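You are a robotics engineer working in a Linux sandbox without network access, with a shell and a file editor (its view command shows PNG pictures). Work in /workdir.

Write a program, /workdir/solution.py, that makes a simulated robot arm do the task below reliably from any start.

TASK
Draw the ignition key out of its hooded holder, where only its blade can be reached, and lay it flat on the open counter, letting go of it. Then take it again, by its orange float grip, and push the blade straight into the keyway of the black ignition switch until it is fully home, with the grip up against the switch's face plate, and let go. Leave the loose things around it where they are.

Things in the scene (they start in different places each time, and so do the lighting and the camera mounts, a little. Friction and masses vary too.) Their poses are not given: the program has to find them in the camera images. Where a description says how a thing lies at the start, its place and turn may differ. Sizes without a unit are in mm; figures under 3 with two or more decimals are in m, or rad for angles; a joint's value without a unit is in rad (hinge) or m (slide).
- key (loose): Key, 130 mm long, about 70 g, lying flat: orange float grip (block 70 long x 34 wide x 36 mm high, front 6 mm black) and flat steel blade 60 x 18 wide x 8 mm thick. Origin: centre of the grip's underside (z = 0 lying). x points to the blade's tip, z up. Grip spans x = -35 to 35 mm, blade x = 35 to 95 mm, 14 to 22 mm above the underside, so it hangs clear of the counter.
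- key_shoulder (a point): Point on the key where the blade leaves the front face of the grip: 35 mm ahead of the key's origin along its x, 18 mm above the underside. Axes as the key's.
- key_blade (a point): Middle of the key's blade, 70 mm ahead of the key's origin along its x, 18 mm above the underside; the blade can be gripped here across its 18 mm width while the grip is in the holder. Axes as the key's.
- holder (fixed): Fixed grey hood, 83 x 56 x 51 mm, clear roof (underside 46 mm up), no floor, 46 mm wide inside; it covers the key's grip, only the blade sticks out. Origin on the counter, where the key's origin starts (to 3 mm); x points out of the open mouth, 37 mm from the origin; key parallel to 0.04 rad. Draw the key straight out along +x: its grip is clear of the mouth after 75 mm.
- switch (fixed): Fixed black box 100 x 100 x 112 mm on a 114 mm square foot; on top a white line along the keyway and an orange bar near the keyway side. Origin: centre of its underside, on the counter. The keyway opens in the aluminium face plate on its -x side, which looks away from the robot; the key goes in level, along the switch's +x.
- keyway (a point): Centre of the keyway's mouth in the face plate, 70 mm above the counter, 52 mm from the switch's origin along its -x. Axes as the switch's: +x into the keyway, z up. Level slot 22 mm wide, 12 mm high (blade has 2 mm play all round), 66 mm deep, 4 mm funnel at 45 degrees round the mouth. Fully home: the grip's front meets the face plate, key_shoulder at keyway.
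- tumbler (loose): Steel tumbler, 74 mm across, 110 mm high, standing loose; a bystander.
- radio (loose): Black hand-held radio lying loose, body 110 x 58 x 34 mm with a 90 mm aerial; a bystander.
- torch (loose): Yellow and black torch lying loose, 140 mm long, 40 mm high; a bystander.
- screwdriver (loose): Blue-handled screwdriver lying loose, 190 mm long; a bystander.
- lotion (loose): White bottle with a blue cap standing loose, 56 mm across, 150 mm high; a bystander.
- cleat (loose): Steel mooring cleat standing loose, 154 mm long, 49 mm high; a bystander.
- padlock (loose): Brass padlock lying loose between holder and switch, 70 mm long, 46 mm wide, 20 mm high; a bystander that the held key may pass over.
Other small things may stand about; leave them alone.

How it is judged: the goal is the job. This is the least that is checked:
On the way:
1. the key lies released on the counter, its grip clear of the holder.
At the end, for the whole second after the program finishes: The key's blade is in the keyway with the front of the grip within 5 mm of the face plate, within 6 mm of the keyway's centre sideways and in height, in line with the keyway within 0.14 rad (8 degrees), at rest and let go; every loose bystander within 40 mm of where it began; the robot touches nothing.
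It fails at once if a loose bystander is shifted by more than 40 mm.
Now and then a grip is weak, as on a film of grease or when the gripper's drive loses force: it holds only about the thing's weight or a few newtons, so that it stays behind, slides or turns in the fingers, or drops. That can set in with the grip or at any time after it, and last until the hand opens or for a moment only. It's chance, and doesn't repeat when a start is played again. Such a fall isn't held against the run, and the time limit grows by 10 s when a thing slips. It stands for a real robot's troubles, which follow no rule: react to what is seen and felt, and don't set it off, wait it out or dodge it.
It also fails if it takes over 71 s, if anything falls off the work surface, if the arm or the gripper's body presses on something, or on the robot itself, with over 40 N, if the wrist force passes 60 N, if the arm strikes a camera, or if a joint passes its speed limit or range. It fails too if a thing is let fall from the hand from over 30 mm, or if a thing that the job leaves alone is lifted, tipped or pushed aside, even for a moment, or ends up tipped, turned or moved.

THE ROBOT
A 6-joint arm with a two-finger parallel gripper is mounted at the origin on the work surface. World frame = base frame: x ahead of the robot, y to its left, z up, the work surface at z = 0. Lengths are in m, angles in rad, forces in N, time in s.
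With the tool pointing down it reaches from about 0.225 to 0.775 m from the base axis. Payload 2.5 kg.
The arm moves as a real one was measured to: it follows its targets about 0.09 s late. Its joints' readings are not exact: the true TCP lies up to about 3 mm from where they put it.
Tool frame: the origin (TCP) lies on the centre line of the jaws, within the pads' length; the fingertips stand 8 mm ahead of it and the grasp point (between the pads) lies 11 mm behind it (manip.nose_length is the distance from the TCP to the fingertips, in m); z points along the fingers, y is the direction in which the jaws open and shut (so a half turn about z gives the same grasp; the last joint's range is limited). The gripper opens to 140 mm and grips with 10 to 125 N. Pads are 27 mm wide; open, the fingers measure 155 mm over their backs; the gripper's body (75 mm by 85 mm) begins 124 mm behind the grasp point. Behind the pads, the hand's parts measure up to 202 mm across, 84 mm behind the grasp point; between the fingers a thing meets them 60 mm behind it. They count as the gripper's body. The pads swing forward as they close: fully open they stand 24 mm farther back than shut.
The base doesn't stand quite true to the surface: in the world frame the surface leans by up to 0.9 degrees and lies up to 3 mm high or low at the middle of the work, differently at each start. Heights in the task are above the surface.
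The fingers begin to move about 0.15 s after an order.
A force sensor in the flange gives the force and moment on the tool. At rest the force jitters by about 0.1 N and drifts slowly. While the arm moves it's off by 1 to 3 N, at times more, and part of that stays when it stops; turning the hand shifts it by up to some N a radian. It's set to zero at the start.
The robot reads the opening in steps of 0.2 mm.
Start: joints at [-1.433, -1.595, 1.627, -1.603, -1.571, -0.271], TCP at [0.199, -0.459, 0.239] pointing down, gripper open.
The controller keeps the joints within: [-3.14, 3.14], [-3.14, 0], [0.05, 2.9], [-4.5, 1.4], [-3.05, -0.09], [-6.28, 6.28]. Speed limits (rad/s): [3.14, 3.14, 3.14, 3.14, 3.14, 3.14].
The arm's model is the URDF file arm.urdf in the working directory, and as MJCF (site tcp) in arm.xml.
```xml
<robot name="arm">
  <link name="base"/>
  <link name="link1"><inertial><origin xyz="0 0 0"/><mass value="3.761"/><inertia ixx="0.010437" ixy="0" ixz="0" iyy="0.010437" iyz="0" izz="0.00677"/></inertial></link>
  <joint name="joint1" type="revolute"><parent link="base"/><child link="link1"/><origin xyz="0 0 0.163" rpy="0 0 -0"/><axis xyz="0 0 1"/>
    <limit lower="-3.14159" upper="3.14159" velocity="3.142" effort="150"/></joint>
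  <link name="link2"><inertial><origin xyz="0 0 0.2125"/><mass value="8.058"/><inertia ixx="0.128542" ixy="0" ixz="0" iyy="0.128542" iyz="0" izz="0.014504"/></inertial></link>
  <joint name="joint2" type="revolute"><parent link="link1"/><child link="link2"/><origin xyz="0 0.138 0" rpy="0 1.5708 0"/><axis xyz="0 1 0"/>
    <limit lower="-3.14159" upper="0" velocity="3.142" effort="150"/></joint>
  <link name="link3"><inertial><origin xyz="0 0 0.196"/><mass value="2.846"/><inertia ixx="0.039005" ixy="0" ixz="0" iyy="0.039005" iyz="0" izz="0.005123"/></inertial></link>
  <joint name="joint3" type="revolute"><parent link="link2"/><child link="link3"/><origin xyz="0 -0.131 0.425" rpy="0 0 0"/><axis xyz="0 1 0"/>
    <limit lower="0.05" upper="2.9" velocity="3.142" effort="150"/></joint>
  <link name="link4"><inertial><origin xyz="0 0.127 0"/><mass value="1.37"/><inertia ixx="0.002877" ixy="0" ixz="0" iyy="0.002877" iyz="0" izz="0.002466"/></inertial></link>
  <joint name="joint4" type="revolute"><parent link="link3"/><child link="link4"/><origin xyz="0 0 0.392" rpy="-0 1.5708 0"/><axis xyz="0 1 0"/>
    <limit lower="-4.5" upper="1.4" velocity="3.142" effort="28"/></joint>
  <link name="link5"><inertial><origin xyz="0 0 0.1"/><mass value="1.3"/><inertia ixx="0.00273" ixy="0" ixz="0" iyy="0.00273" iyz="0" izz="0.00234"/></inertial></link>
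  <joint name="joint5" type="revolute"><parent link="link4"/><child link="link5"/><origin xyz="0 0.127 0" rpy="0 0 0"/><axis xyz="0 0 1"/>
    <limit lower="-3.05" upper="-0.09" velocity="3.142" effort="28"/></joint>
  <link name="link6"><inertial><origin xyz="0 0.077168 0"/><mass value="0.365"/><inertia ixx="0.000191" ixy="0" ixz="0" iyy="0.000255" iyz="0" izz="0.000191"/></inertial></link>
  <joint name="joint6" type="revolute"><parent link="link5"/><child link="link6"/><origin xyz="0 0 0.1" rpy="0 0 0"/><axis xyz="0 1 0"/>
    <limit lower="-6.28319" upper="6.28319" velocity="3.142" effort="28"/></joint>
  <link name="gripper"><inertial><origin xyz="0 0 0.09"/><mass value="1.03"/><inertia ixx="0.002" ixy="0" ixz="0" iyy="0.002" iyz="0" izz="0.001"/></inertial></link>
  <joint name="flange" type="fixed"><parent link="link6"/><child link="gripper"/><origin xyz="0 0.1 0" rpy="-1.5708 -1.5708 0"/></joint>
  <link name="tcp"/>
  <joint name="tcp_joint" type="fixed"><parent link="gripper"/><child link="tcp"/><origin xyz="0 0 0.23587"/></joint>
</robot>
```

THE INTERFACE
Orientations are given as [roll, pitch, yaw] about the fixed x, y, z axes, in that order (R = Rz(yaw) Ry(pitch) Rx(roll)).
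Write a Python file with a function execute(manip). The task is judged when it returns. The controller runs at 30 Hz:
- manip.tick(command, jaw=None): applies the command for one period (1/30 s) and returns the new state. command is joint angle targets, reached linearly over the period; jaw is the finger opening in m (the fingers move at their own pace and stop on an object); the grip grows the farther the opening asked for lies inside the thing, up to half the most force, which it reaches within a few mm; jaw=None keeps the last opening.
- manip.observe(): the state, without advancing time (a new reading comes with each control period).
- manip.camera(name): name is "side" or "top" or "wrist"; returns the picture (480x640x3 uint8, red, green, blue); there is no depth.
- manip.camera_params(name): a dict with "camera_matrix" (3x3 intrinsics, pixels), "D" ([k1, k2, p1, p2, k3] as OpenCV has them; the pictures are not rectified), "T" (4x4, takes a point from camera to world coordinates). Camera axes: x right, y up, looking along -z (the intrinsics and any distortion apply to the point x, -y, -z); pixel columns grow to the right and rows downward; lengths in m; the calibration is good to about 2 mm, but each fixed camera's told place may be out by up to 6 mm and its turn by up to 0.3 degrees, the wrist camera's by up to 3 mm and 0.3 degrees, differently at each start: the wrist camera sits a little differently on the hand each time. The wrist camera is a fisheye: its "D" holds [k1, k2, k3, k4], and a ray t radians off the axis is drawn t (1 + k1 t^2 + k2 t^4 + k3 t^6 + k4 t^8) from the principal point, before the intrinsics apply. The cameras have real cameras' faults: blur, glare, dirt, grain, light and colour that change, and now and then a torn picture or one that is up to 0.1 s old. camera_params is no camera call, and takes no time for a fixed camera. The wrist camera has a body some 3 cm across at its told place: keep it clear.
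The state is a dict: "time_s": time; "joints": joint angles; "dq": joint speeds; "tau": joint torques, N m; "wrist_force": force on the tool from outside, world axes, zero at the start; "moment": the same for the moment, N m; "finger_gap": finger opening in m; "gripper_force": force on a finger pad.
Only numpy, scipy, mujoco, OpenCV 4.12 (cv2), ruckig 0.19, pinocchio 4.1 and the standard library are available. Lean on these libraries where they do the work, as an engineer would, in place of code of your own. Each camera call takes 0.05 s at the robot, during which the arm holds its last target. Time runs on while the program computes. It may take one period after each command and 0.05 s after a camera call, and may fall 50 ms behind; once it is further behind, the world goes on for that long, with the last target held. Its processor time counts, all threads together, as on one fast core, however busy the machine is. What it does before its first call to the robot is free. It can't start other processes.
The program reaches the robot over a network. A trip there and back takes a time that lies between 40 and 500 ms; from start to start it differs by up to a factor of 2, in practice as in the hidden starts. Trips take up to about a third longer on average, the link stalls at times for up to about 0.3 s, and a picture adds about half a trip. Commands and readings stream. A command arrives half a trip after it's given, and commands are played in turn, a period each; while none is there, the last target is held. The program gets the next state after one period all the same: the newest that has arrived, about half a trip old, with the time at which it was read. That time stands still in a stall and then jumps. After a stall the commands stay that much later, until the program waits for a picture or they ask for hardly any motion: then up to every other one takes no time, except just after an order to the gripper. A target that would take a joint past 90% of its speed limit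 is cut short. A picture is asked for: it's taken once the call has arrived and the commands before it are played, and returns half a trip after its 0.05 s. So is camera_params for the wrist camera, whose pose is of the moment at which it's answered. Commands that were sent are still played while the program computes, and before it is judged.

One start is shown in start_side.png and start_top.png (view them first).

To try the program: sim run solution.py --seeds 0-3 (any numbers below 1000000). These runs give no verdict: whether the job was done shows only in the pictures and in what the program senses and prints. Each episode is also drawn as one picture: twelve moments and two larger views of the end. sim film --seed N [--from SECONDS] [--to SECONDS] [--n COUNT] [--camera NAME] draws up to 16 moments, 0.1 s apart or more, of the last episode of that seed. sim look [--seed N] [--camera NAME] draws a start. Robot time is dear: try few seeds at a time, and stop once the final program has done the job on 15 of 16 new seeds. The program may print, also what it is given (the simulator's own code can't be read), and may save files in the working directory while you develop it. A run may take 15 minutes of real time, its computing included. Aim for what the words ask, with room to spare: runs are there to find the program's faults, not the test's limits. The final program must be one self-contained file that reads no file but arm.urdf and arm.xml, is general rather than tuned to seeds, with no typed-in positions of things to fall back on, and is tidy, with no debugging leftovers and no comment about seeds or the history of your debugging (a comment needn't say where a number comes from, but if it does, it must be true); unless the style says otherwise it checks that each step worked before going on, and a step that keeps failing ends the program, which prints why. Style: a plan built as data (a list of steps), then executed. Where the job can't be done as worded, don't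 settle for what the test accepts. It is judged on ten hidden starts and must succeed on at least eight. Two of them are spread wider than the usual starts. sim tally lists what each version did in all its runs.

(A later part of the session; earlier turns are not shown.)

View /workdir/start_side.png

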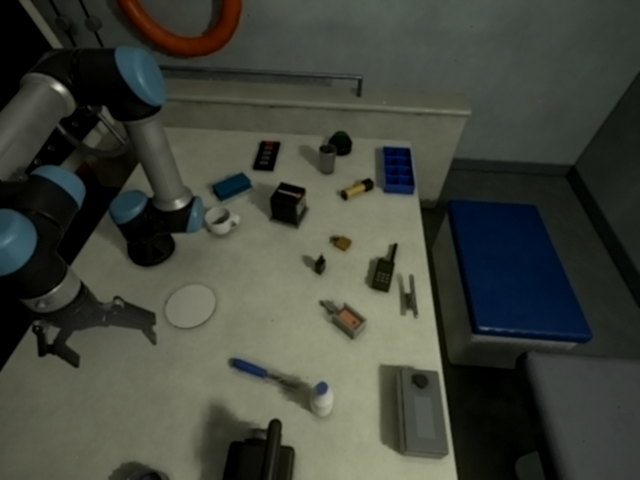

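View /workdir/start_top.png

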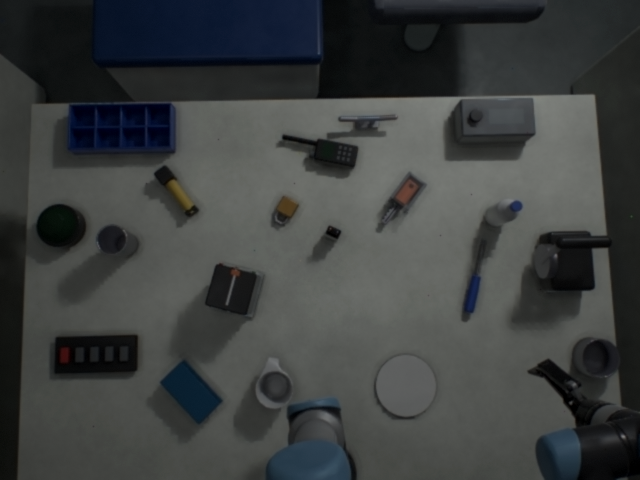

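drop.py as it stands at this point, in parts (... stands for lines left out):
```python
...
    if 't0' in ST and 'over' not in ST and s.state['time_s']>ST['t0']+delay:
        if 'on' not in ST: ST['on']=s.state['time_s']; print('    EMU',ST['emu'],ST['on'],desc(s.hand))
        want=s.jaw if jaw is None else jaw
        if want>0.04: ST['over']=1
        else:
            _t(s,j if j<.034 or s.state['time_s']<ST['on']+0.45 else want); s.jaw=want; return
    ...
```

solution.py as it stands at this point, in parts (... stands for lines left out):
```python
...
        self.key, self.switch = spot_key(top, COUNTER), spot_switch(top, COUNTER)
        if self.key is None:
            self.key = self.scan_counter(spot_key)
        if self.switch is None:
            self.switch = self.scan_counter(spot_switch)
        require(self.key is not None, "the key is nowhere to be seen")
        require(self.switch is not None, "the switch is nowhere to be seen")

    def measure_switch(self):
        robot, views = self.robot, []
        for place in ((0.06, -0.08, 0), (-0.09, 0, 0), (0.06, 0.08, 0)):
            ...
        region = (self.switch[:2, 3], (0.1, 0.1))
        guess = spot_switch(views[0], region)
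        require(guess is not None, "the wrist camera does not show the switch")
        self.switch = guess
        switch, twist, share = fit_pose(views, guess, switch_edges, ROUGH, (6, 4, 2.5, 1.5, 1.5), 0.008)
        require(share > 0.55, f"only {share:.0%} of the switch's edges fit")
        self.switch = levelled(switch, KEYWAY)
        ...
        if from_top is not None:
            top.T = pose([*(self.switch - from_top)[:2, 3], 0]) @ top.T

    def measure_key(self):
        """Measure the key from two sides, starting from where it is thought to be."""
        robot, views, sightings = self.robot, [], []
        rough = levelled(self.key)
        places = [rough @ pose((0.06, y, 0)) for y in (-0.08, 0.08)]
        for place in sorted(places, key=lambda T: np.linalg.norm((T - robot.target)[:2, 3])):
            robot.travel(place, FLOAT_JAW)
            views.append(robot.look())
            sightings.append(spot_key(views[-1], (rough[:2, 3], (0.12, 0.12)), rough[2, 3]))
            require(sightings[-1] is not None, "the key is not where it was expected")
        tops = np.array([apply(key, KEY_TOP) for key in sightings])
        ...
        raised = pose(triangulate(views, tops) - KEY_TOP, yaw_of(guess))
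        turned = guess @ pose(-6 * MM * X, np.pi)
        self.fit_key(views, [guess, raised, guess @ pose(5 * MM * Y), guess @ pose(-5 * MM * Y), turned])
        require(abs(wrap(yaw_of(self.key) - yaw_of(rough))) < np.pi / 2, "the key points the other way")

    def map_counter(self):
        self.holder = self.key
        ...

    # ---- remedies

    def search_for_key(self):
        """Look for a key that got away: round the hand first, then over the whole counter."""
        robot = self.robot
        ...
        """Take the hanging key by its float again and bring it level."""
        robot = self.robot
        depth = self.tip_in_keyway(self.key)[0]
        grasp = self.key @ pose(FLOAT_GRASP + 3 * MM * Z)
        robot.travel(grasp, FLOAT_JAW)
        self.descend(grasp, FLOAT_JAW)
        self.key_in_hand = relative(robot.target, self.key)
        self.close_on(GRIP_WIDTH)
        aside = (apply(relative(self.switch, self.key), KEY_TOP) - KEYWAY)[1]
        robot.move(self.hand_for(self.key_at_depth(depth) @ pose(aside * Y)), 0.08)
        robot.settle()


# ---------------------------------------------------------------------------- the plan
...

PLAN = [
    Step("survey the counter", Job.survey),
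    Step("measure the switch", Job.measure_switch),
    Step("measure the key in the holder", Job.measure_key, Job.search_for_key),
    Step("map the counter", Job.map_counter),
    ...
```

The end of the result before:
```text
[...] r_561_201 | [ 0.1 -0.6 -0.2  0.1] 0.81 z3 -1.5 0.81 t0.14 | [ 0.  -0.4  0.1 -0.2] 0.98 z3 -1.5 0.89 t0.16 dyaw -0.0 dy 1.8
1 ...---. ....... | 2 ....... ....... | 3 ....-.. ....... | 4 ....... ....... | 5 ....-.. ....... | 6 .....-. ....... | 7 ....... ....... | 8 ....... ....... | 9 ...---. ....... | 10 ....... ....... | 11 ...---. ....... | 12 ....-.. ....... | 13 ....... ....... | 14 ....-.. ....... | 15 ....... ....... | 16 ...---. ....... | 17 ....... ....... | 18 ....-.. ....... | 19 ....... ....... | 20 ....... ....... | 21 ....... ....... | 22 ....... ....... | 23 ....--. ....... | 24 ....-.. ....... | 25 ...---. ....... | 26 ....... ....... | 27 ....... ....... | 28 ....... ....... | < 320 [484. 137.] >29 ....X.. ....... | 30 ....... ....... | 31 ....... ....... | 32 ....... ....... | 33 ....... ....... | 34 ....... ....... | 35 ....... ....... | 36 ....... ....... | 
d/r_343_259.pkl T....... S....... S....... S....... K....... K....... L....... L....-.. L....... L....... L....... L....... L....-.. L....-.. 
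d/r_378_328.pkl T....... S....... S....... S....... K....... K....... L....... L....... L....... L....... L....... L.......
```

```bash
cd /workdir; cat > ed10.py <<'E'
exec(open('edlib.py').read())
rep('''    def measure_key(self):
        """Measure the key from two sides, starting from where it is thought to be."""
''','''    def measure_key(self):
        """Measure the key with the hand in line with it; again if it proves to point the other way."""
        expected = yaw_of(self.key)
        self.view_key_from_two_sides()
        if abs(wrap(yaw_of(self.key) - expected)) > np.pi / 2:
            self.view_key_from_two_sides()

    def view_key_from_two_sides(self):
''')
rep('''        require(abs(wrap(yaw_of(self.key) - yaw_of(rough))) < np.pi / 2, "the key points the other way")
''','')
rep('''        grasp = self.key @ pose(FLOAT_GRASP + 3 * MM * Z)
''','''        grasp = self.key @ pose(FLOAT_GRASP - self.key_in_hand[1, 3] * Y)
''')
rep('''        aside = (apply(relative(self.switch, self.key), KEY_TOP) - KEYWAY)[1]
        robot.move(self.hand_for(self.key_at_depth(depth) @ pose(aside * Y)), 0.08)
        robot.settle()
''','''        robot.move(self.hand_for(self.key_at_depth(depth)), 0.08)
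        robot.settle()
''')
rep('''        if self.switch is None:
            self.switch = self.scan_counter(spot_switch)
        require(self.key is not None, "the key is nowhere to be seen")
        require(self.switch is not None, "the switch is nowhere to be seen")
''','''        require(self.key is not None, "the key is nowhere to be seen")
        if self.switch is None:
            self.search_for_switch()
''')
rep('''    def search_for_key(self):''','''    def search_for_switch(self):
        self.switch = self.scan_counter(spot_switch)
        require(self.switch is not None, "the switch is nowhere to be seen")

    def search_for_key(self):''')
rep('Step("measure the switch", Job.measure_switch)','Step("measure the switch", Job.measure_switch, Job.search_for_switch)')
rep("        self.switch = guess\n","")
done()
E
python3 ed10.py; sed -n '/^# -* the robot/,$p' solution.py
```

```bash
cd /workdir; sed -i 's/if want>0.04:/if want>0.04 or (j<.03 and want>.03):/' drop.py; i=46; for e in "('push',0.8,.037)" "('enter',0.2,.037)"; do (cat solution.py dbg.py; echo "EMU=[$e]"; cat drop.py) > dev$i.py; sim run dev$i.py --seeds $i; i=$((i+1)); done; cat solution.py dbg.py probe.py > dev.py; sim run dev.py --seeds 42,48,49
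```

```text
# ---------------------------------------------------------------------------- the robot

class Robot:
    def __init__(self, manip):
        self.manip = manip
        self.model = mujoco.MjModel.from_xml_path("arm.xml")
        self.data = mujoco.MjData(self.model)
        self.state = manip.observe()
        self.q = np.array(self.state["joints"], float)
        self.lenses = {name: manip.camera_params(name) for name in ("top", "side", "wrist")}
        self.camera_mount = relative(self.hand, np.asarray(self.lenses["wrist"]["T"]))
        self.force_zero = np.zeros(3)
        self.jaw = self.state["finger_gap"]   # the opening last ordered
        self.grip_held = False                # the pads have pressed firmly ever since they closed

    def forward(self, q):
        self.data.qpos[:] = q
        mujoco.mj_kinematics(self.model, self.data)
        T = np.eye(4)
        T[:3, :3], T[:3, 3] = self.data.site("tcp").xmat.reshape(3, 3), self.data.site("tcp").xpos
        return T @ TOOL_TO_HAND

    def inverse(self, T):
        q, J = self.q.copy(), np.zeros((6, 6))
        for _ in range(20):
            now = self.forward(q)
            error = np.r_[T[:3, 3] - now[:3, 3], cv2.Rodrigues(T[:3, :3] @ now[:3, :3].T)[0].ravel()]
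            if np.abs(error).max() < 2e-5:
                break
            mujoco.mj_comPos(self.model, self.data)
            mujoco.mj_jacSite(self.model, self.data, J[:3], J[3:], self.model.site("tcp").id)
            q += np.linalg.solve(J.T @ J + 1e-6 * np.eye(6), J.T @ error)
        low, high = self.model.jnt_range.T
        require(np.abs(error).max() < 1e-3 and np.all((q > low + 0.03) & (q < high - 0.03))
                and np.abs(q - self.q).max() < 2.7 * PERIOD, "the arm cannot get there")
        return q

    @property
    def hand(self):
        """The hand's pose as last read."""
        return self.forward(self.state["joints"])

    @property
    def target(self):
        """The hand's pose as last ordered."""
        return self.forward(self.q)

    @property
    def force(self):
        return self.state["wrist_force"] - self.force_zero

    def tick(self, jaw=None):
        self.state = self.manip.tick(self.q, jaw)
        self.jaw = self.jaw if jaw is None else jaw
        self.grip_held &= self.state["gripper_force"] > FIRM_GRIP

    def settle(self):
        """Wait until the arm has been seen to stand still for a few readings."""
        still = set()
        for _ in range(45):
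            self.tick()
            lag = np.abs(self.state["joints"] - self.q).max()
            if lag < 6e-4 or (lag < 0.01 and np.abs(self.state["dq"]).max() < 0.004):
                still.add(self.state["time_s"])
                if len(still) >= 3:
                    return
            else:
                still.clear()

    def zero_force(self):
        self.force_zero = np.array(self.state["wrist_force"])

    def move(self, goal, speed=0.5, jaw=None, stop=None):
        """Move the hand in a straight line; returns False if stop() cut the move short.

        With a stop condition the orders wait for the readings, so a stalled link adds no overshoot.
        """
        start = self.target
        shift = goal[:3, 3] - start[:3, 3]
        turn = Rotation.from_matrix(goal[:3, :3] @ start[:3, :3].T).as_rotvec()
        length = max(np.linalg.norm(shift), 0.35 * np.linalg.norm(turn), 1e-6)
        limits, profile = InputParameter(1), Trajectory(1)
        limits.target_position, limits.max_velocity = [length], [speed]
        limits.max_acceleration, limits.max_jerk = [1.2 if stop else 2.0], [15.0]
        Ruckig(1).calculate(limits, profile)
        for t in np.arange(PERIOD, profile.duration + PERIOD, PERIOD):
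            share = profile.at_time(min(t, profile.duration))[0][0] / length
            T = np.eye(4)
            T[:3, :3] = cv2.Rodrigues(share * turn)[0] @ start[:3, :3]
            T[:3, 3] = start[:3, 3] + share * shift
            self.q = self.inverse(T)
            for _ in range(20):
                self.tick(jaw)
                if stop and stop():
                    return False
                lead = np.linalg.norm(T[:3, 3] - self.hand[:3, 3])
                if not stop or speed > 0.1 or lead < 0.25 * speed + 1.5 * MM:
                    break
        return True

    def feel(self, goal, speed, limit, stop=lambda: False):
        """Move until the force passes limit, then stand; returns that force as a tuple, or None."""
        def touching():
            return np.linalg.norm(self.force) > limit
        self.move(goal, speed, stop=lambda: touching() or stop())
        if not touching():
            return None
        force = tuple(self.force)
        self.move(self.hand, 0.1)
        self.settle()
        return force

    def travel(self, goal, jaw=None):
        """Go to goal's place at cruising height, rising first."""
        if self.target[2, 3] < CRUISE - 0.01:
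            self.move(at_height(self.target, CRUISE))
        self.move(at_height(goal, CRUISE), jaw=jaw)

    def set_jaw(self, opening):
        """Order an opening and wait until the fingers have reached it or closed on something."""
        start, gaps = self.state["time_s"], {}
        for _ in range(60):
            self.tick(opening)
            now, gap = self.state["time_s"], self.state["finger_gap"]
            gaps[now] = gap
            recent = [g for t, g in gaps.items() if t > now - 0.1]
            stopped = len(recent) > 2 and np.ptp(recent) < 0.3 * MM
            if abs(gap - opening) < 0.5 * MM or (stopped and now > start + 0.55):
                return

    def grip_went_weak(self):
        return not self.grip_held

    def hand_is_empty(self):
        return self.state["gripper_force"] < 0.3 and self.state["finger_gap"] < self.jaw + 0.5 * MM

    def look(self, camera="wrist"):
        self.settle()
        rgb = self.manip.camera(camera)
        self.state = self.manip.observe()
        T = self.hand @ self.camera_mount if camera == "wrist" else np.array(self.lenses[camera]["T"])
        return Picture(rgb, self.lenses[camera], T)


# ---------------------------------------------------------------------------- the steps

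# How far a pose may be out before a fit: x, y, z, yaw, pitch, roll.
ROUGH = (8 * MM, 8 * MM, 6 * MM, 0.1, 0.006, 0.006)
ASKEW = (8 * MM, 8 * MM, 8 * MM, 0.1, 0.15, 0.1)
ON_COUNTER = (8 * MM, 8 * MM, 0.5 * MM, 0.1, 0.006, 0.006)
IN_JAWS = (3 * MM, 4 * MM, 0.2 * MM, 0.008, 0.001, 0.001)
SLIPPED = (10 * MM, 1 * MM, 3 * MM, 0.008, 0.05, 0.001)
IN_KEYWAY = (20 * MM, 2 * MM, 1.5 * MM, 0.04, 0.02, 0.02)

FLOAT_JAW, BLADE_JAW = GRIP_WIDTH + FINGER_PLAY, BLADE_WIDTH + FINGER_PLAY


class Job:
    """The steps, their remedies, and what they have learnt so far."""

    def __init__(self, robot):
        self.robot = robot
        self.overview = None       # pictures from the top and side cameras
        self.counter = None        # CounterMap
        self.switch = None
        self.holder = None
        self.key = None            # where the key was last seen or left
        self.key_views = []        # the pictures in which it was measured there
        self.key_model = key_edges
        self.key_in_hand = None    # the gripped key's pose in the hand's frame
        self.grip_picture = None   # taken just after gripping the float
        self.fell = False          # the key has dropped, and may not lie flat
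        self.gripped_high = False
        self.felt_home = False     # the grip has been felt to meet the face plate

    # ---- helpers

    def hand_for(self, key):
        return key @ np.linalg.inv(self.key_in_hand)

    def held_key(self):
        return self.robot.target @ self.key_in_hand

    def key_at_depth(self, depth):
        """The key's pose on the keyway's axis with so much of the blade inside."""
        return self.switch @ pose(KEYWAY - TIP + depth * X)

    def key_hanging_at(self, depth):
        """The same for a key that is let go, and tips back as far as the keyway's play allows."""
        held = np.clip(depth, 0.015, BLADE_LENGTH) - FUNNEL
        pivot = KEYWAY + FUNNEL * X - KEYWAY_PLAY * Z
        return self.switch @ pose(pivot, pitch=-2 * KEYWAY_PLAY / held) @ pose(held * X - TIP)

    def tip_in_keyway(self, key):
        """The blade's tip in the keyway's frame: depth, sideways, height."""
        return apply(relative(self.switch, key), TIP) - KEYWAY

    def is_in_keyway(self, key):
        depth, aside, height = self.tip_in_keyway(key)
        return depth > 0.012 and abs(aside) < 0.008 and abs(height) < 0.025

    def counter_height(self, T):
        """The counter's height under T, from its heights at the holder and at the switch."""
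        a, b = self.holder[:3, 3], self.switch[:3, 3]
        share = (T[:2, 3] - a[:2]) @ (b - a)[:2] / np.sum((b - a)[:2] ** 2)
        return a[2] + np.clip(share, 0, 1) * (b - a)[2]

    def descend(self, hand, jaw):
        """Lower the fingers to a pose, gently at the end."""
        robot = self.robot
        robot.move(hand @ pose(0.05 * Z), 0.3, jaw)
        robot.settle()
        robot.zero_force()
        blocked = robot.feel(hand @ pose(5 * MM * Z), 0.04 if self.fell else 0.08, 8) or robot.feel(hand, 0.02, 8)
        require(not blocked, "the fingers met something on the way down")

    def close_on(self, width):
        """Close the fingers; a grip that feels weak is taken afresh."""
        robot = self.robot
        for _ in range(3):
            robot.set_jaw(width - 6 * MM)
            gap = robot.state["finger_gap"]
            require(width - 5 * MM < gap < width + 3 * MM, f"the fingers closed to {gap / MM:.1f} mm")
            robot.grip_held = robot.state["gripper_force"] > FIRM_GRIP
            if robot.grip_held:
                return
            print("The grip feels weak: taking it afresh.")
            self.open_from(width)
        raise StepFailed("the grip stays weak")

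    def open_from(self, width):
        self.robot.set_jaw(width + 14 * MM)
        require(self.robot.state["finger_gap"] > width + 8 * MM, "the fingers did not open")

    def slide(self, distance, axis, speed, limit, stop):
        """Move along axis, giving way to forces from the side; returns False if blocked ahead."""
        robot = self.robot
        end = robot.target[:3, 3] @ axis + distance
        for _ in range(6):
            force = robot.feel(pose((end - robot.target[:3, 3] @ axis) * axis) @ robot.target, speed, limit, stop)
            if not force:
                return True
            aside = force - np.dot(force, axis) * axis
            if np.linalg.norm(aside) < max(1.0, 0.2 * np.linalg.norm(force)):
                break
            robot.move(pose(1.5 * MM * aside / np.linalg.norm(aside)) @ robot.target, 0.02)
            robot.settle()
        return False

    def carry_to(self, goal, stop):
        """Take the held key to above goal; returns False if stop() cut the way short."""
        start = levelled(self.held_key())
        keys, height = self.counter.route(start, goal)
        z = max(self.counter_height(start), self.counter_height(goal)) + height
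        keys = [at_height(key, z) for key in keys]
        if start[2, 3] > z + 0.01:
            keys = [at_height(key, start[2, 3]) for key in keys]
        return all(self.robot.move(self.hand_for(key), CARRY_SPEED, stop=stop) for key in keys)

    def fit_key(self, views, guesses):
        """Set self.key from pictures. After a fall, also see which side is up and if it lies level."""
        if self.fell:
            dotted, bare = (best_fit(views, guesses, model, ASKEW) for model in (key_edges, bare_key_edges))
            self.key_model = key_edges if dotted[1] > bare[1] - 0.15 else bare_key_edges
            key, share = dotted if self.key_model is key_edges else bare
            level = abs(key[2, 3] - self.counter_height(key)) < 4 * MM and key[2, 2] > np.cos(0.08)
            if level or self.counter.is_free(key, 0):
                guesses, self.fell = [at_height(levelled(key, KEY_TOP), self.counter_height(key))], False
        if not self.fell:
            key, share = best_fit(views, guesses, self.key_model, ROUGH if self.key_model is key_edges else ON_COUNTER)
            key = levelled(key, KEY_TOP)
        require(share > 0.55, f"only {share:.0%} of the key's edges fit")
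        self.key, self.key_views = key, views

    def seen_in_hand(self, picture):
        """The key's pose in the hand's frame, and the share of its edges that agree."""
        from_hand = Picture(picture.rgb, picture.lens, self.robot.camera_mount)
        key, _, share = fit_pose([from_hand], self.key_in_hand, self.key_model, SLIPPED, (8, 4, 2.5, 1.5, 1.5))
        return key, share

    # ---- finding things

    def scan_counter(self, spot):
        """Look over each half of the counter with the wrist camera until spot finds its thing."""
        (x, y), (half_x, half_y) = COUNTER
        for side in sorted((-1, 1), key=lambda s: -s * self.robot.target[1, 3]):
            self.robot.travel(pose((x - 0.3 * half_x, y + 0.35 * side * half_y, 0), np.pi))
            found = spot(self.robot.look(), COUNTER)
            if found is not None:
                return found
        return None

    def survey(self):
        self.overview = top, _ = [self.robot.look(camera) for camera in ("top", "side")]
        self.key, self.switch = spot_key(top, COUNTER), spot_switch(top, COUNTER)
        if self.key is None:
            self.key = self.scan_counter(spot_key)
        require(self.key is not None, "the key is nowhere to be seen")
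        if self.switch is None:
            self.search_for_switch()

    def measure_switch(self):
        robot, views = self.robot, []
        for place in ((0.06, -0.08, 0), (-0.09, 0, 0), (0.06, 0.08, 0)):
            robot.travel(self.switch @ pose(place))
            views.append(robot.look())
        region = (self.switch[:2, 3], (0.1, 0.1))
        guess = spot_switch(views[0], region)
        require(guess is not None, "the wrist camera does not show the switch")
        switch, twist, share = fit_pose(views, guess, switch_edges, ROUGH, (6, 4, 2.5, 1.5, 1.5), 0.008)
        require(share > 0.55, f"only {share:.0%} of the switch's edges fit")
        self.switch = levelled(switch, KEYWAY)
        robot.camera_mount = robot.camera_mount @ pose(yaw=twist)
        top = self.overview[0]
        from_top = spot_switch(top, region)
        if from_top is not None:
            top.T = pose([*(self.switch - from_top)[:2, 3], 0]) @ top.T

    def measure_key(self):
        """Measure the key with the hand in line with it; again if it proves to point the other way."""
        expected = yaw_of(self.key)
        self.view_key_from_two_sides()
        if abs(wrap(yaw_of(self.key) - expected)) > np.pi / 2:
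            self.view_key_from_two_sides()

    def view_key_from_two_sides(self):
        robot, views, sightings = self.robot, [], []
        rough = levelled(self.key)
        places = [rough @ pose((0.06, y, 0)) for y in (-0.08, 0.08)]
        for place in sorted(places, key=lambda T: np.linalg.norm((T - robot.target)[:2, 3])):
            robot.travel(place, FLOAT_JAW)
            views.append(robot.look())
            sightings.append(spot_key(views[-1], (rough[:2, 3], (0.12, 0.12)), rough[2, 3]))
            require(sightings[-1] is not None, "the key is not where it was expected")
        tops = np.array([apply(key, KEY_TOP) for key in sightings])
        guess = pose(tops.mean(axis=0) - KEY_TOP, yaw_of(sightings[-1]))
        raised = pose(triangulate(views, tops) - KEY_TOP, yaw_of(guess))
        turned = guess @ pose(-6 * MM * X, np.pi)
        self.fit_key(views, [guess, raised, guess @ pose(5 * MM * Y), guess @ pose(-5 * MM * Y), turned])

    def map_counter(self):
        self.holder = self.key
        self.counter = CounterMap(*self.overview, self.switch, self.holder)

    def check_key_is_out(self):
        key = relative(self.holder, self.key)
        x, y, z = key[:3, 3]
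        inside = -0.01 < x < CLEAR_OF_HOLDER and abs(y) < 0.02 and z < 0.02 and key[0, 0] > 0.9
        require(not inside, f"the key is drawn out by only {x / MM:.0f} mm")

    def check_key_is_loose(self):
        require(not self.is_in_keyway(self.key), "the key was left hanging in the keyway")

    # ---- out of the holder

    def reach_for(self, grasp, jaw):
        """Stop above the grasp, refine the key's pose with one more picture, and go down."""
        robot = self.robot
        above = levelled(self.key) @ pose(grasp + 0.05 * Z)
        robot.travel(above, jaw)
        robot.move(above, 0.3)
        self.fit_key(self.key_views + [robot.look()], [self.key])
        # A key that may have to be turned over, or that rests on something, is gripped higher up.
        self.gripped_high = self.fell or self.key_model is bare_key_edges
        self.descend(self.key @ pose(grasp + self.gripped_high * HIGH_GRASP * Z), jaw)
        self.key_in_hand = relative(robot.target, self.key)

    def grip_blade(self):
        self.reach_for(BLADE_GRASP, BLADE_JAW)
        self.close_on(BLADE_WIDTH)

    def draw_key(self):
        robot, counter = self.robot, self.counter
        roomy = [d for d in (0.105, 0.095) if counter.is_free(self.holder @ pose(d * X), 0.02, counter.BLADE)]
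        distance = max(roomy, default=0.086) - relative(self.holder, self.key)[0, 3]
        robot.move(pose(DRAW_LIFT * Z) @ robot.target, 0.05)
        robot.settle()
        robot.zero_force()
        free = self.slide(distance, self.holder[:3, 0], 0.08, 7, robot.grip_went_weak)
        require(free, "the key sticks in the holder")
        require(robot.grip_held, "the grip on the blade went weak")

    def lay_key_down(self):
        robot = self.robot
        robot.settle()
        robot.zero_force()
        self.key = at_height(self.held_key(), self.key[2, 3])
        robot.feel(self.hand_for(pose(-1.5 * MM * Z) @ self.key), 0.006, 2)
        self.open_from(BLADE_WIDTH)

    # ---- into the keyway

    def grip_float(self):
        self.reach_for(FLOAT_GRASP, FLOAT_JAW)
        self.close_on(GRIP_WIDTH)

    def locate_key_in_hand(self):
        """The jaws have centred the key, so seeing it there shows the camera's sideways error."""
        robot = self.robot
        self.grip_picture = robot.look()
        key, _, share = fit_pose([self.grip_picture], robot.hand @ self.key_in_hand, self.key_model, IN_JAWS)
        require(share > 0.45, "the key is not seen between the fingers")
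        require(robot.grip_held, "the grip went weak")
        self.key_in_hand = pose(apply(relative(robot.hand, key), KEY_TOP) - KEY_TOP)

    def check_blade_is_flat(self):
        """The grip is 2 mm higher than wide, so the opening tells if the key is on its side."""
        state, give = self.robot.state, PAD_GIVE_HIGH if self.gripped_high else PAD_GIVE
        width = state["finger_gap"] + give * state["gripper_force"]
        require(width < (GRIP_WIDTH + GRIP_HEIGHT) / 2, "the key is on its side")

    def carry_key(self):
        robot, ready = self.robot, self.key_at_depth(-STAND_OFF)
        require(not self.fell, "the key lies askew and must be laid flat first")
        arrived = (self.carry_to(ready, robot.grip_went_weak)
                   and robot.move(self.hand_for(ready), CARRY_SPEED, stop=robot.grip_went_weak)
                   and robot.move(self.hand_for(self.key_at_depth(-0.012)), 0.15, stop=robot.grip_went_weak))
        require(arrived, "the grip went weak on the way")

    def check_key_in_hand(self):
        now, share = self.seen_in_hand(self.robot.look())
        before, _ = self.seen_in_hand(self.grip_picture)
        moved = np.linalg.norm(apply(now, TIP) - apply(before, TIP))
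        require(self.robot.grip_held, "the grip went weak")
        require(share > 0.4 and moved < 6 * MM, f"the key's tip has moved {moved / MM:.0f} mm in the hand")

    def enter_keyway(self):
        """Feed the tip into the mouth; if it meets the face plate, try beside that place."""
        robot = self.robot
        robot.zero_force()
        for aside in (0 * Z, Z, -Z, Y, -Y):
            robot.move(self.hand_for(self.key_at_depth(-5 * MM) @ pose(6 * MM * aside)), 0.03)
            entered = self.slide(12 * MM, self.switch[:3, 0], 0.01, 3.5, robot.grip_went_weak)
            require(robot.grip_held, "the grip went weak at the keyway")
            if entered:
                return
            print("The blade met the face plate: trying beside it.")
            robot.move(pose(-6 * MM * self.switch[:3, 0]) @ robot.target, 0.03)
        raise StepFailed("the blade does not find the keyway")

    def push_key_home(self):
        """The keyway now bears the blade, so the push goes on as long as the key is in the hand."""
        robot, axis = self.robot, self.switch[:3, 0]
        to_go = BLADE_LENGTH - self.tip_in_keyway(self.held_key())[0]
        free = self.slide(max(to_go - 5 * MM, 0), axis, 0.035, 5, robot.hand_is_empty)
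        require(free, "the blade jams in the keyway")
        robot.zero_force()
        met_plate = robot.feel(pose(10 * MM * axis) @ robot.target, 0.006, 5, robot.hand_is_empty)
        require(not robot.hand_is_empty(), "the key slid out of the fingers")
        self.felt_home = bool(met_plate)

    def let_go(self):
        robot = self.robot
        key, share = self.seen_in_hand(robot.look())
        self.key = robot.hand @ key
        require(robot.grip_held or (share > 0.4 and self.tip_in_keyway(self.key)[0] > SELF_SUPPORTING),
                "the key is not deep enough to be let go")
        self.open_from(GRIP_WIDTH)
        robot.move(robot.target @ pose((-4 * MM, 0, 0.04)), 0.2)

    def see_key_in_keyway(self):
        robot, home = self.robot, self.key_hanging_at(BLADE_LENGTH)
        robot.travel(levelled(home) @ pose(0.05 * X), FLOAT_JAW)
        picture = robot.look()
        rough = spot_key(picture, (home[:2, 3], (0.12, 0.12)), home[2, 3])
        require(rough is not None, "the key is not seen at the switch")
        depth = BLADE_LENGTH + relative(home, rough)[0, 3]
        guesses = [self.key_hanging_at(depth + shift * MM) for shift in (0, 6, -6)]
        key, share = best_fit([picture], guesses, self.key_model, IN_KEYWAY)
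        require(share > 0.5 and self.is_in_keyway(key), "the key is not seen in the keyway")
        self.key = key

    def check_key_is_home(self):
        short = BLADE_LENGTH - self.tip_in_keyway(self.key)[0]
        require(short < (5 if self.felt_home else 3) * MM, f"the key stands {short / MM:.0f} mm short of home")

    # ---- remedies

    def search_for_switch(self):
        self.switch = self.scan_counter(spot_switch)
        require(self.switch is not None, "the switch is nowhere to be seen")

    def search_for_key(self):
        """Look for a key that got away: round the hand first, then over the whole counter."""
        robot = self.robot
        robot.travel(levelled(robot.target) @ pose(0.06 * X), FLOAT_JAW)
        key = spot_key(robot.look(), (robot.hand[:2, 3], (0.25, 0.25)))
        if key is None:
            key = self.scan_counter(spot_key)
        require(key is not None, "the key is nowhere to be seen")
        self.key, self.fell = key, self.holder is not None

    def release_blade(self):
        if self.robot.jaw < BLADE_WIDTH:
            self.lay_key_down()

    def release_float(self):
        self.open_from(GRIP_WIDTH)

    def regrip_float(self):
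        self.open_from(GRIP_WIDTH)
        self.close_on(GRIP_WIDTH)

    def put_key_back(self):
        """Set the key down on the nearest free counter, or look for it if it drops."""
        robot = self.robot
        depth, aside, height = self.tip_in_keyway(self.held_key())
        if depth > -STAND_OFF and np.hypot(aside, height) < 0.015 and not robot.hand_is_empty():
            robot.move(pose(-(depth + STAND_OFF) * self.switch[:3, 0]) @ robot.target, 0.1, stop=robot.hand_is_empty)
        _, place = self.counter.free_place(self.held_key(), yaw_of(self.held_key()))
        place[2, 3] = self.counter_height(place)
        if np.linalg.norm((place - self.held_key())[:2, 3]) < 5 * MM:
            place[:2, 3] = self.held_key()[:2, 3]
        elif not robot.hand_is_empty():
            self.carry_to(place, robot.hand_is_empty)
        if not robot.hand_is_empty():
            # Held lightly, a key that has slid or turned can give way when it meets the counter.
            robot.tick(GRIP_WIDTH - 0.7 * MM)
            robot.settle()
            robot.zero_force()
            for above, speed in ((32 * MM, 0.08), (4 * MM, 0.02), (-2 * MM, 0.01)):
                goal = self.hand_for(pose(above * Z) @ place)
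                if goal[2, 3] < robot.target[2, 3] and robot.feel(goal, speed, 7, robot.hand_is_empty):
                    break
                if robot.hand_is_empty():
                    break
        dropped = robot.hand_is_empty()
        self.open_from(GRIP_WIDTH)
        self.key, self.fell = place, False
        if dropped:
            self.search_for_key()

    def roll_key_flat(self):
        """Lean the hand over on free counter, stand the key on its edge and let it tip flat."""
        robot, counter, yaw = self.robot, self.counter, yaw_of(self.switch)
        options = []
        for side in (-1, 1):
            shape = np.vstack([counter.GRIPPED_KEY, counter.LEANING_HAND * [1, side, 1]])
            options.append((*counter.free_place(self.held_key(), yaw, shape), side))
        _, place, side = min(options, key=lambda option: option[0])
        place[2, 3] = self.counter_height(place)
        middle = (GRIP_HEIGHT * np.sin(ROLL_OVER) + GRIP_WIDTH * np.cos(ROLL_OVER)) / 2
        on_edge = place @ pose(middle * Z, roll=-side * ROLL_OVER) @ pose(-GRIP_WIDTH / 2 * Z)
        over = self.hand_for(pose(8 * MM * Z) @ on_edge)
        if self.carry_to(place, robot.grip_went_weak) and robot.move(over, 0.25, stop=robot.grip_went_weak):
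            robot.settle()
            robot.zero_force()
            robot.feel(pose(-13 * MM * Z) @ over, 0.01, 3)
            robot.set_jaw(GRIP_HEIGHT + 5 * MM)
            robot.move(robot.target @ pose(0.05 * Z), 0.08)
            self.key, self.fell = place, True
        else:
            robot.move(levelled(robot.target), 0.25)
            self.put_key_back()

    def regrip_in_keyway(self):
        """Take the hanging key by its float again and bring it level."""
        robot = self.robot
        depth = self.tip_in_keyway(self.key)[0]
        grasp = self.key @ pose(FLOAT_GRASP - self.key_in_hand[1, 3] * Y)
        robot.travel(grasp, FLOAT_JAW)
        self.descend(grasp, FLOAT_JAW)
        self.key_in_hand = relative(robot.target, self.key)
        self.close_on(GRIP_WIDTH)
        robot.move(self.hand_for(self.key_at_depth(depth)), 0.08)
        robot.settle()


# ---------------------------------------------------------------------------- the plan

@dataclass(frozen=True)
class Step:
    name: str
    action: Callable
    remedy: Callable = None   # done after a failure
    resume: str = None        # the step to go on from after that; by default the same one
    tries: int = 4


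MEASURE_AGAIN = "measure the key where it lies"

PLAN = [
    Step("survey the counter", Job.survey),
    Step("measure the switch", Job.measure_switch, Job.search_for_switch),
    Step("measure the key in the holder", Job.measure_key, Job.search_for_key),
    Step("map the counter", Job.map_counter),
    Step("grip the blade", Job.grip_blade, Job.release_blade, MEASURE_AGAIN),
    Step("draw the key out", Job.draw_key, Job.release_blade, MEASURE_AGAIN),
    Step("lay the key down", Job.lay_key_down),
    Step(MEASURE_AGAIN, Job.measure_key, Job.search_for_key),
    Step("check that it is out of the holder", Job.check_key_is_out, resume="grip the blade"),
    Step("check that it is not in the keyway", Job.check_key_is_loose, resume="see the key in the keyway"),
    Step("grip the float", Job.grip_float, Job.release_float, MEASURE_AGAIN),
    Step("locate the key in the hand", Job.locate_key_in_hand, Job.regrip_float),
    Step("check that the blade is flat", Job.check_blade_is_flat, Job.roll_key_flat, MEASURE_AGAIN),
    Step("carry the key to the switch", Job.carry_key, Job.put_key_back, MEASURE_AGAIN),
    Step("check the key in the hand", Job.check_key_in_hand, Job.put_key_back, MEASURE_AGAIN),
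    Step("enter the keyway", Job.enter_keyway, Job.put_key_back, MEASURE_AGAIN),
    Step("push the key home", Job.push_key_home, Job.put_key_back, MEASURE_AGAIN),
    Step("let go", Job.let_go, Job.put_key_back, MEASURE_AGAIN),
    Step("see the key in the keyway", Job.see_key_in_keyway, Job.search_for_key, MEASURE_AGAIN),
    Step("check that the key is home", Job.check_key_is_home, Job.regrip_in_keyway, "push the key home"),
]


def execute(manip):
    job = Job(Robot(manip))
    names = [step.name for step in PLAN]
    failures, index = Counter(), 0
    while index < len(PLAN):
        step = PLAN[index]
        try:
            step.action(job)
            index += 1
        except StepFailed as failure:
            failures[step.name] += 1
            print(f"{job.robot.state['time_s']:.1f} s, {step.name}: {failure}")
            try:
                if step.remedy:
                    step.remedy(job)
                require(failures[step.name] < step.tries, f"it failed {step.tries} times, last because {failure}")
            except StepFailed as reason:
                print(f"Giving up on '{step.name}': {reason}")
                return
            index = names.index(step.resume or step.name)
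    print(f"The key is home after {job.robot.state['time_s']:.1f} s.")
```

```text
seed 46: ran (55.27 s, 0.47 s of it while the program computed)
  peaks (forces smoothed over 0.04 s; joint_speed as a share of its limit): {'wrist_N': 23.36, 'joint_speed': 0.59}
  printed:
        route 0.062 [(564, -245), (434, -45), (594, 194), (591, 230)]
        EMU ('push', 0.8, 0.037) 32.0417 [530.6 229.6  67.7  -0.    0.  179.7]
    33.8 s, let go: the key is not deep enough to be let go
        route 0.062 [(622, 232), (591, 230)]
    The key is home after 53.9 s.
    survey counter 0.6/0N | measure switch 5.4/4N | measure key the 8.6/4N | grip blade 12.3/4N | draw key 14.2/4N | lay key 15.9/8N | measure key it 18.9/5N | grip float 22.7/5N | locate key the 23.0/0N | carry key the 28.1/7N | check key the 28.6/2N | enter keyway 31.2/5N | push key 33.5/8N | let 33.8/0N | measure key it 40.5/4N | grip float 44.3/4N | locate key the 44.6/0N | carry key the 46.3/7N | check key the 46.8/2N | enter keyway 48.4/3N | push key 51.3/11N | let 52.4/3N | see key the 53.9/6N
    d/r_409_231.pkl final short 2.7
seed 46 drawn, picture: /workdir/pics/film_25_46.png
1 run
seed 47: ran (56.53 s, 0.49 s of it while the program computed)
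  peaks (forces smoothed over 0.04 s; joint_speed as a share of its limit): {'wrist_N': 10.69, 'joint_speed': 0.66}
  printed:
    12.7 s, draw the key out: the grip on the blade went weak
    16.8 s, check that it is out of the holder: the key is drawn out by only -0 mm
        route 0.062 [(462, -57), (572, 182), (550, 281)]
        EMU ('enter', 0.2, 0.037) 36.2583 [ 526.6  276.9   64.2    0.    -0.  -170. ]
    36.5 s, enter the keyway: the grip went weak at the keyway
        route 0.062 [(539, 276), (550, 281)]
    The key is home after 55.2 s.
    survey counter 0.6/0N | measure switch 5.4/6N | measure key the 8.4/6N | grip blade 12.2/6N | draw key 12.7/1N | measure key it 16.8/5N | grip blade 20.5/7N | draw key 22.4/5N | lay key 24.0/13N | measure key it 27.1/4N | grip float 31.0/8N | locate key the 31.3/0N | carry key the 35.6/8N | check key the 36.0/2N | enter keyway 36.5/1N | measure key it 41.5/4N | grip float 45.1/27N | locate key the 45.4/0N | carry key the 47.2/6N | check key the 47.6/2N | enter keyway 49.2/1N | push key 52.5/4N | let 53.7/5N | see key the 55.2/5N
    d/r_371_250.pkl final short 2.7
seed 47 drawn, picture: /workdir/pics/film_26_47.png
1 run
seed 42: ran (47.86 s, 0.64 s of it while the program computed)
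  peaks (forces smoothed over 0.04 s; joint_speed as a share of its limit): {'wrist_N': 11.14, 'joint_speed': 0.53}
  printed:
        route 0.062 [(511, -140), (461, -20), (661, 179), (656, 270)]
        home contact at depth 59.0 offset [59.1  0.   0. ] [-1.3 -0.3  0.5]
        PROBE [ 1.1 -3.3  3.4 -0.9] centre y -1.1 z 1.3
    The key is home after 46.5 s.
    survey counter 0.6/0N | measure switch 5.3/5N | measure key the 8.4/6N | grip blade 12.1/5N | draw key 14.0/5N | lay key 15.5/13N | measure key it 18.6/4N | grip float 22.4/7N | locate key the 22.7/0N | carry key the 28.7/8N | check key the 29.1/1N | enter keyway 30.9/1N | push key 33.9/10N | let 45.0/4N | see key the 46.5/4N
    d/r_480_224.pkl final short 3.0
seed 48: ran (51.45 s, 0.53 s of it while the program computed)
  peaks (forces smoothed over 0.04 s; joint_speed as a share of its limit): {'wrist_N': 8.87, 'joint_speed': 0.53}
  printed:
        route 0.062 [(510, -141), (460, 18), (580, 98), (635, 212)]
        home contact at depth 64.1 offset [65.  0. -0.] [-1.8 -0.6  0.2]
        PROBE [ 1.6 -2.7  6.6 -6.8] centre y -0.6 z -0.1
    The key is home after 50.1 s.
    survey counter 0.5/0N | measure switch 5.7/8N | measure key the 8.7/5N | grip blade 12.6/6N | draw key 14.5/4N | lay key 16.1/11N | measure key it 19.0/4N | grip float 22.7/5N | locate key the 23.0/0N | carry key the 27.6/5N | check key the 27.9/1N | enter keyway 29.5/1N | push key 32.8/2N | let 48.6/3N | see key the 50.1/5N
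    d/r_459_258.pkl final short 2.3
seed 49: ran (45.64 s, 0.42 s of it while the program computed)
  peaks (forces smoothed over 0.04 s; joint_speed as a share of its limit): {'wrist_N': 14.24, 'joint_speed': 0.48}
  printed:
    The grip feels weak: taking it afresh.
        route 0.13 [(404, -116), (394, -36), (594, 43), (675, 127)]
        home contact at depth 59.4 offset [59.6  0.   0.1] [-1.7 -0.2  0.8]
        PROBE [ 1.  -3.2  2.7 -1.5] centre y -1.1 z 0.6
    The key is home after 44.2 s.
    survey counter 0.5/0N | measure switch 4.9/5N | measure key the 7.1/4N | grip blade 10.9/7N | draw key 12.8/6N | lay key 14.2/11N | measure key it 17.0/4N | grip float 21.7/31N | locate key the 22.0/0N | carry key the 27.1/9N | check key the 27.4/2N | enter keyway 29.0/1N | push key 32.2/15N | let 42.8/3N | see key the 44.2/3N
    d/r_494_114.pkl final short 2.5
seed 42 drawn, picture: /workdir/pics/film_29_42.png
seed 48 drawn, picture: /workdir/pics/film_29_48.png
seed 49 drawn, picture: /workdir/pics/film_29_49.png
3 run
```

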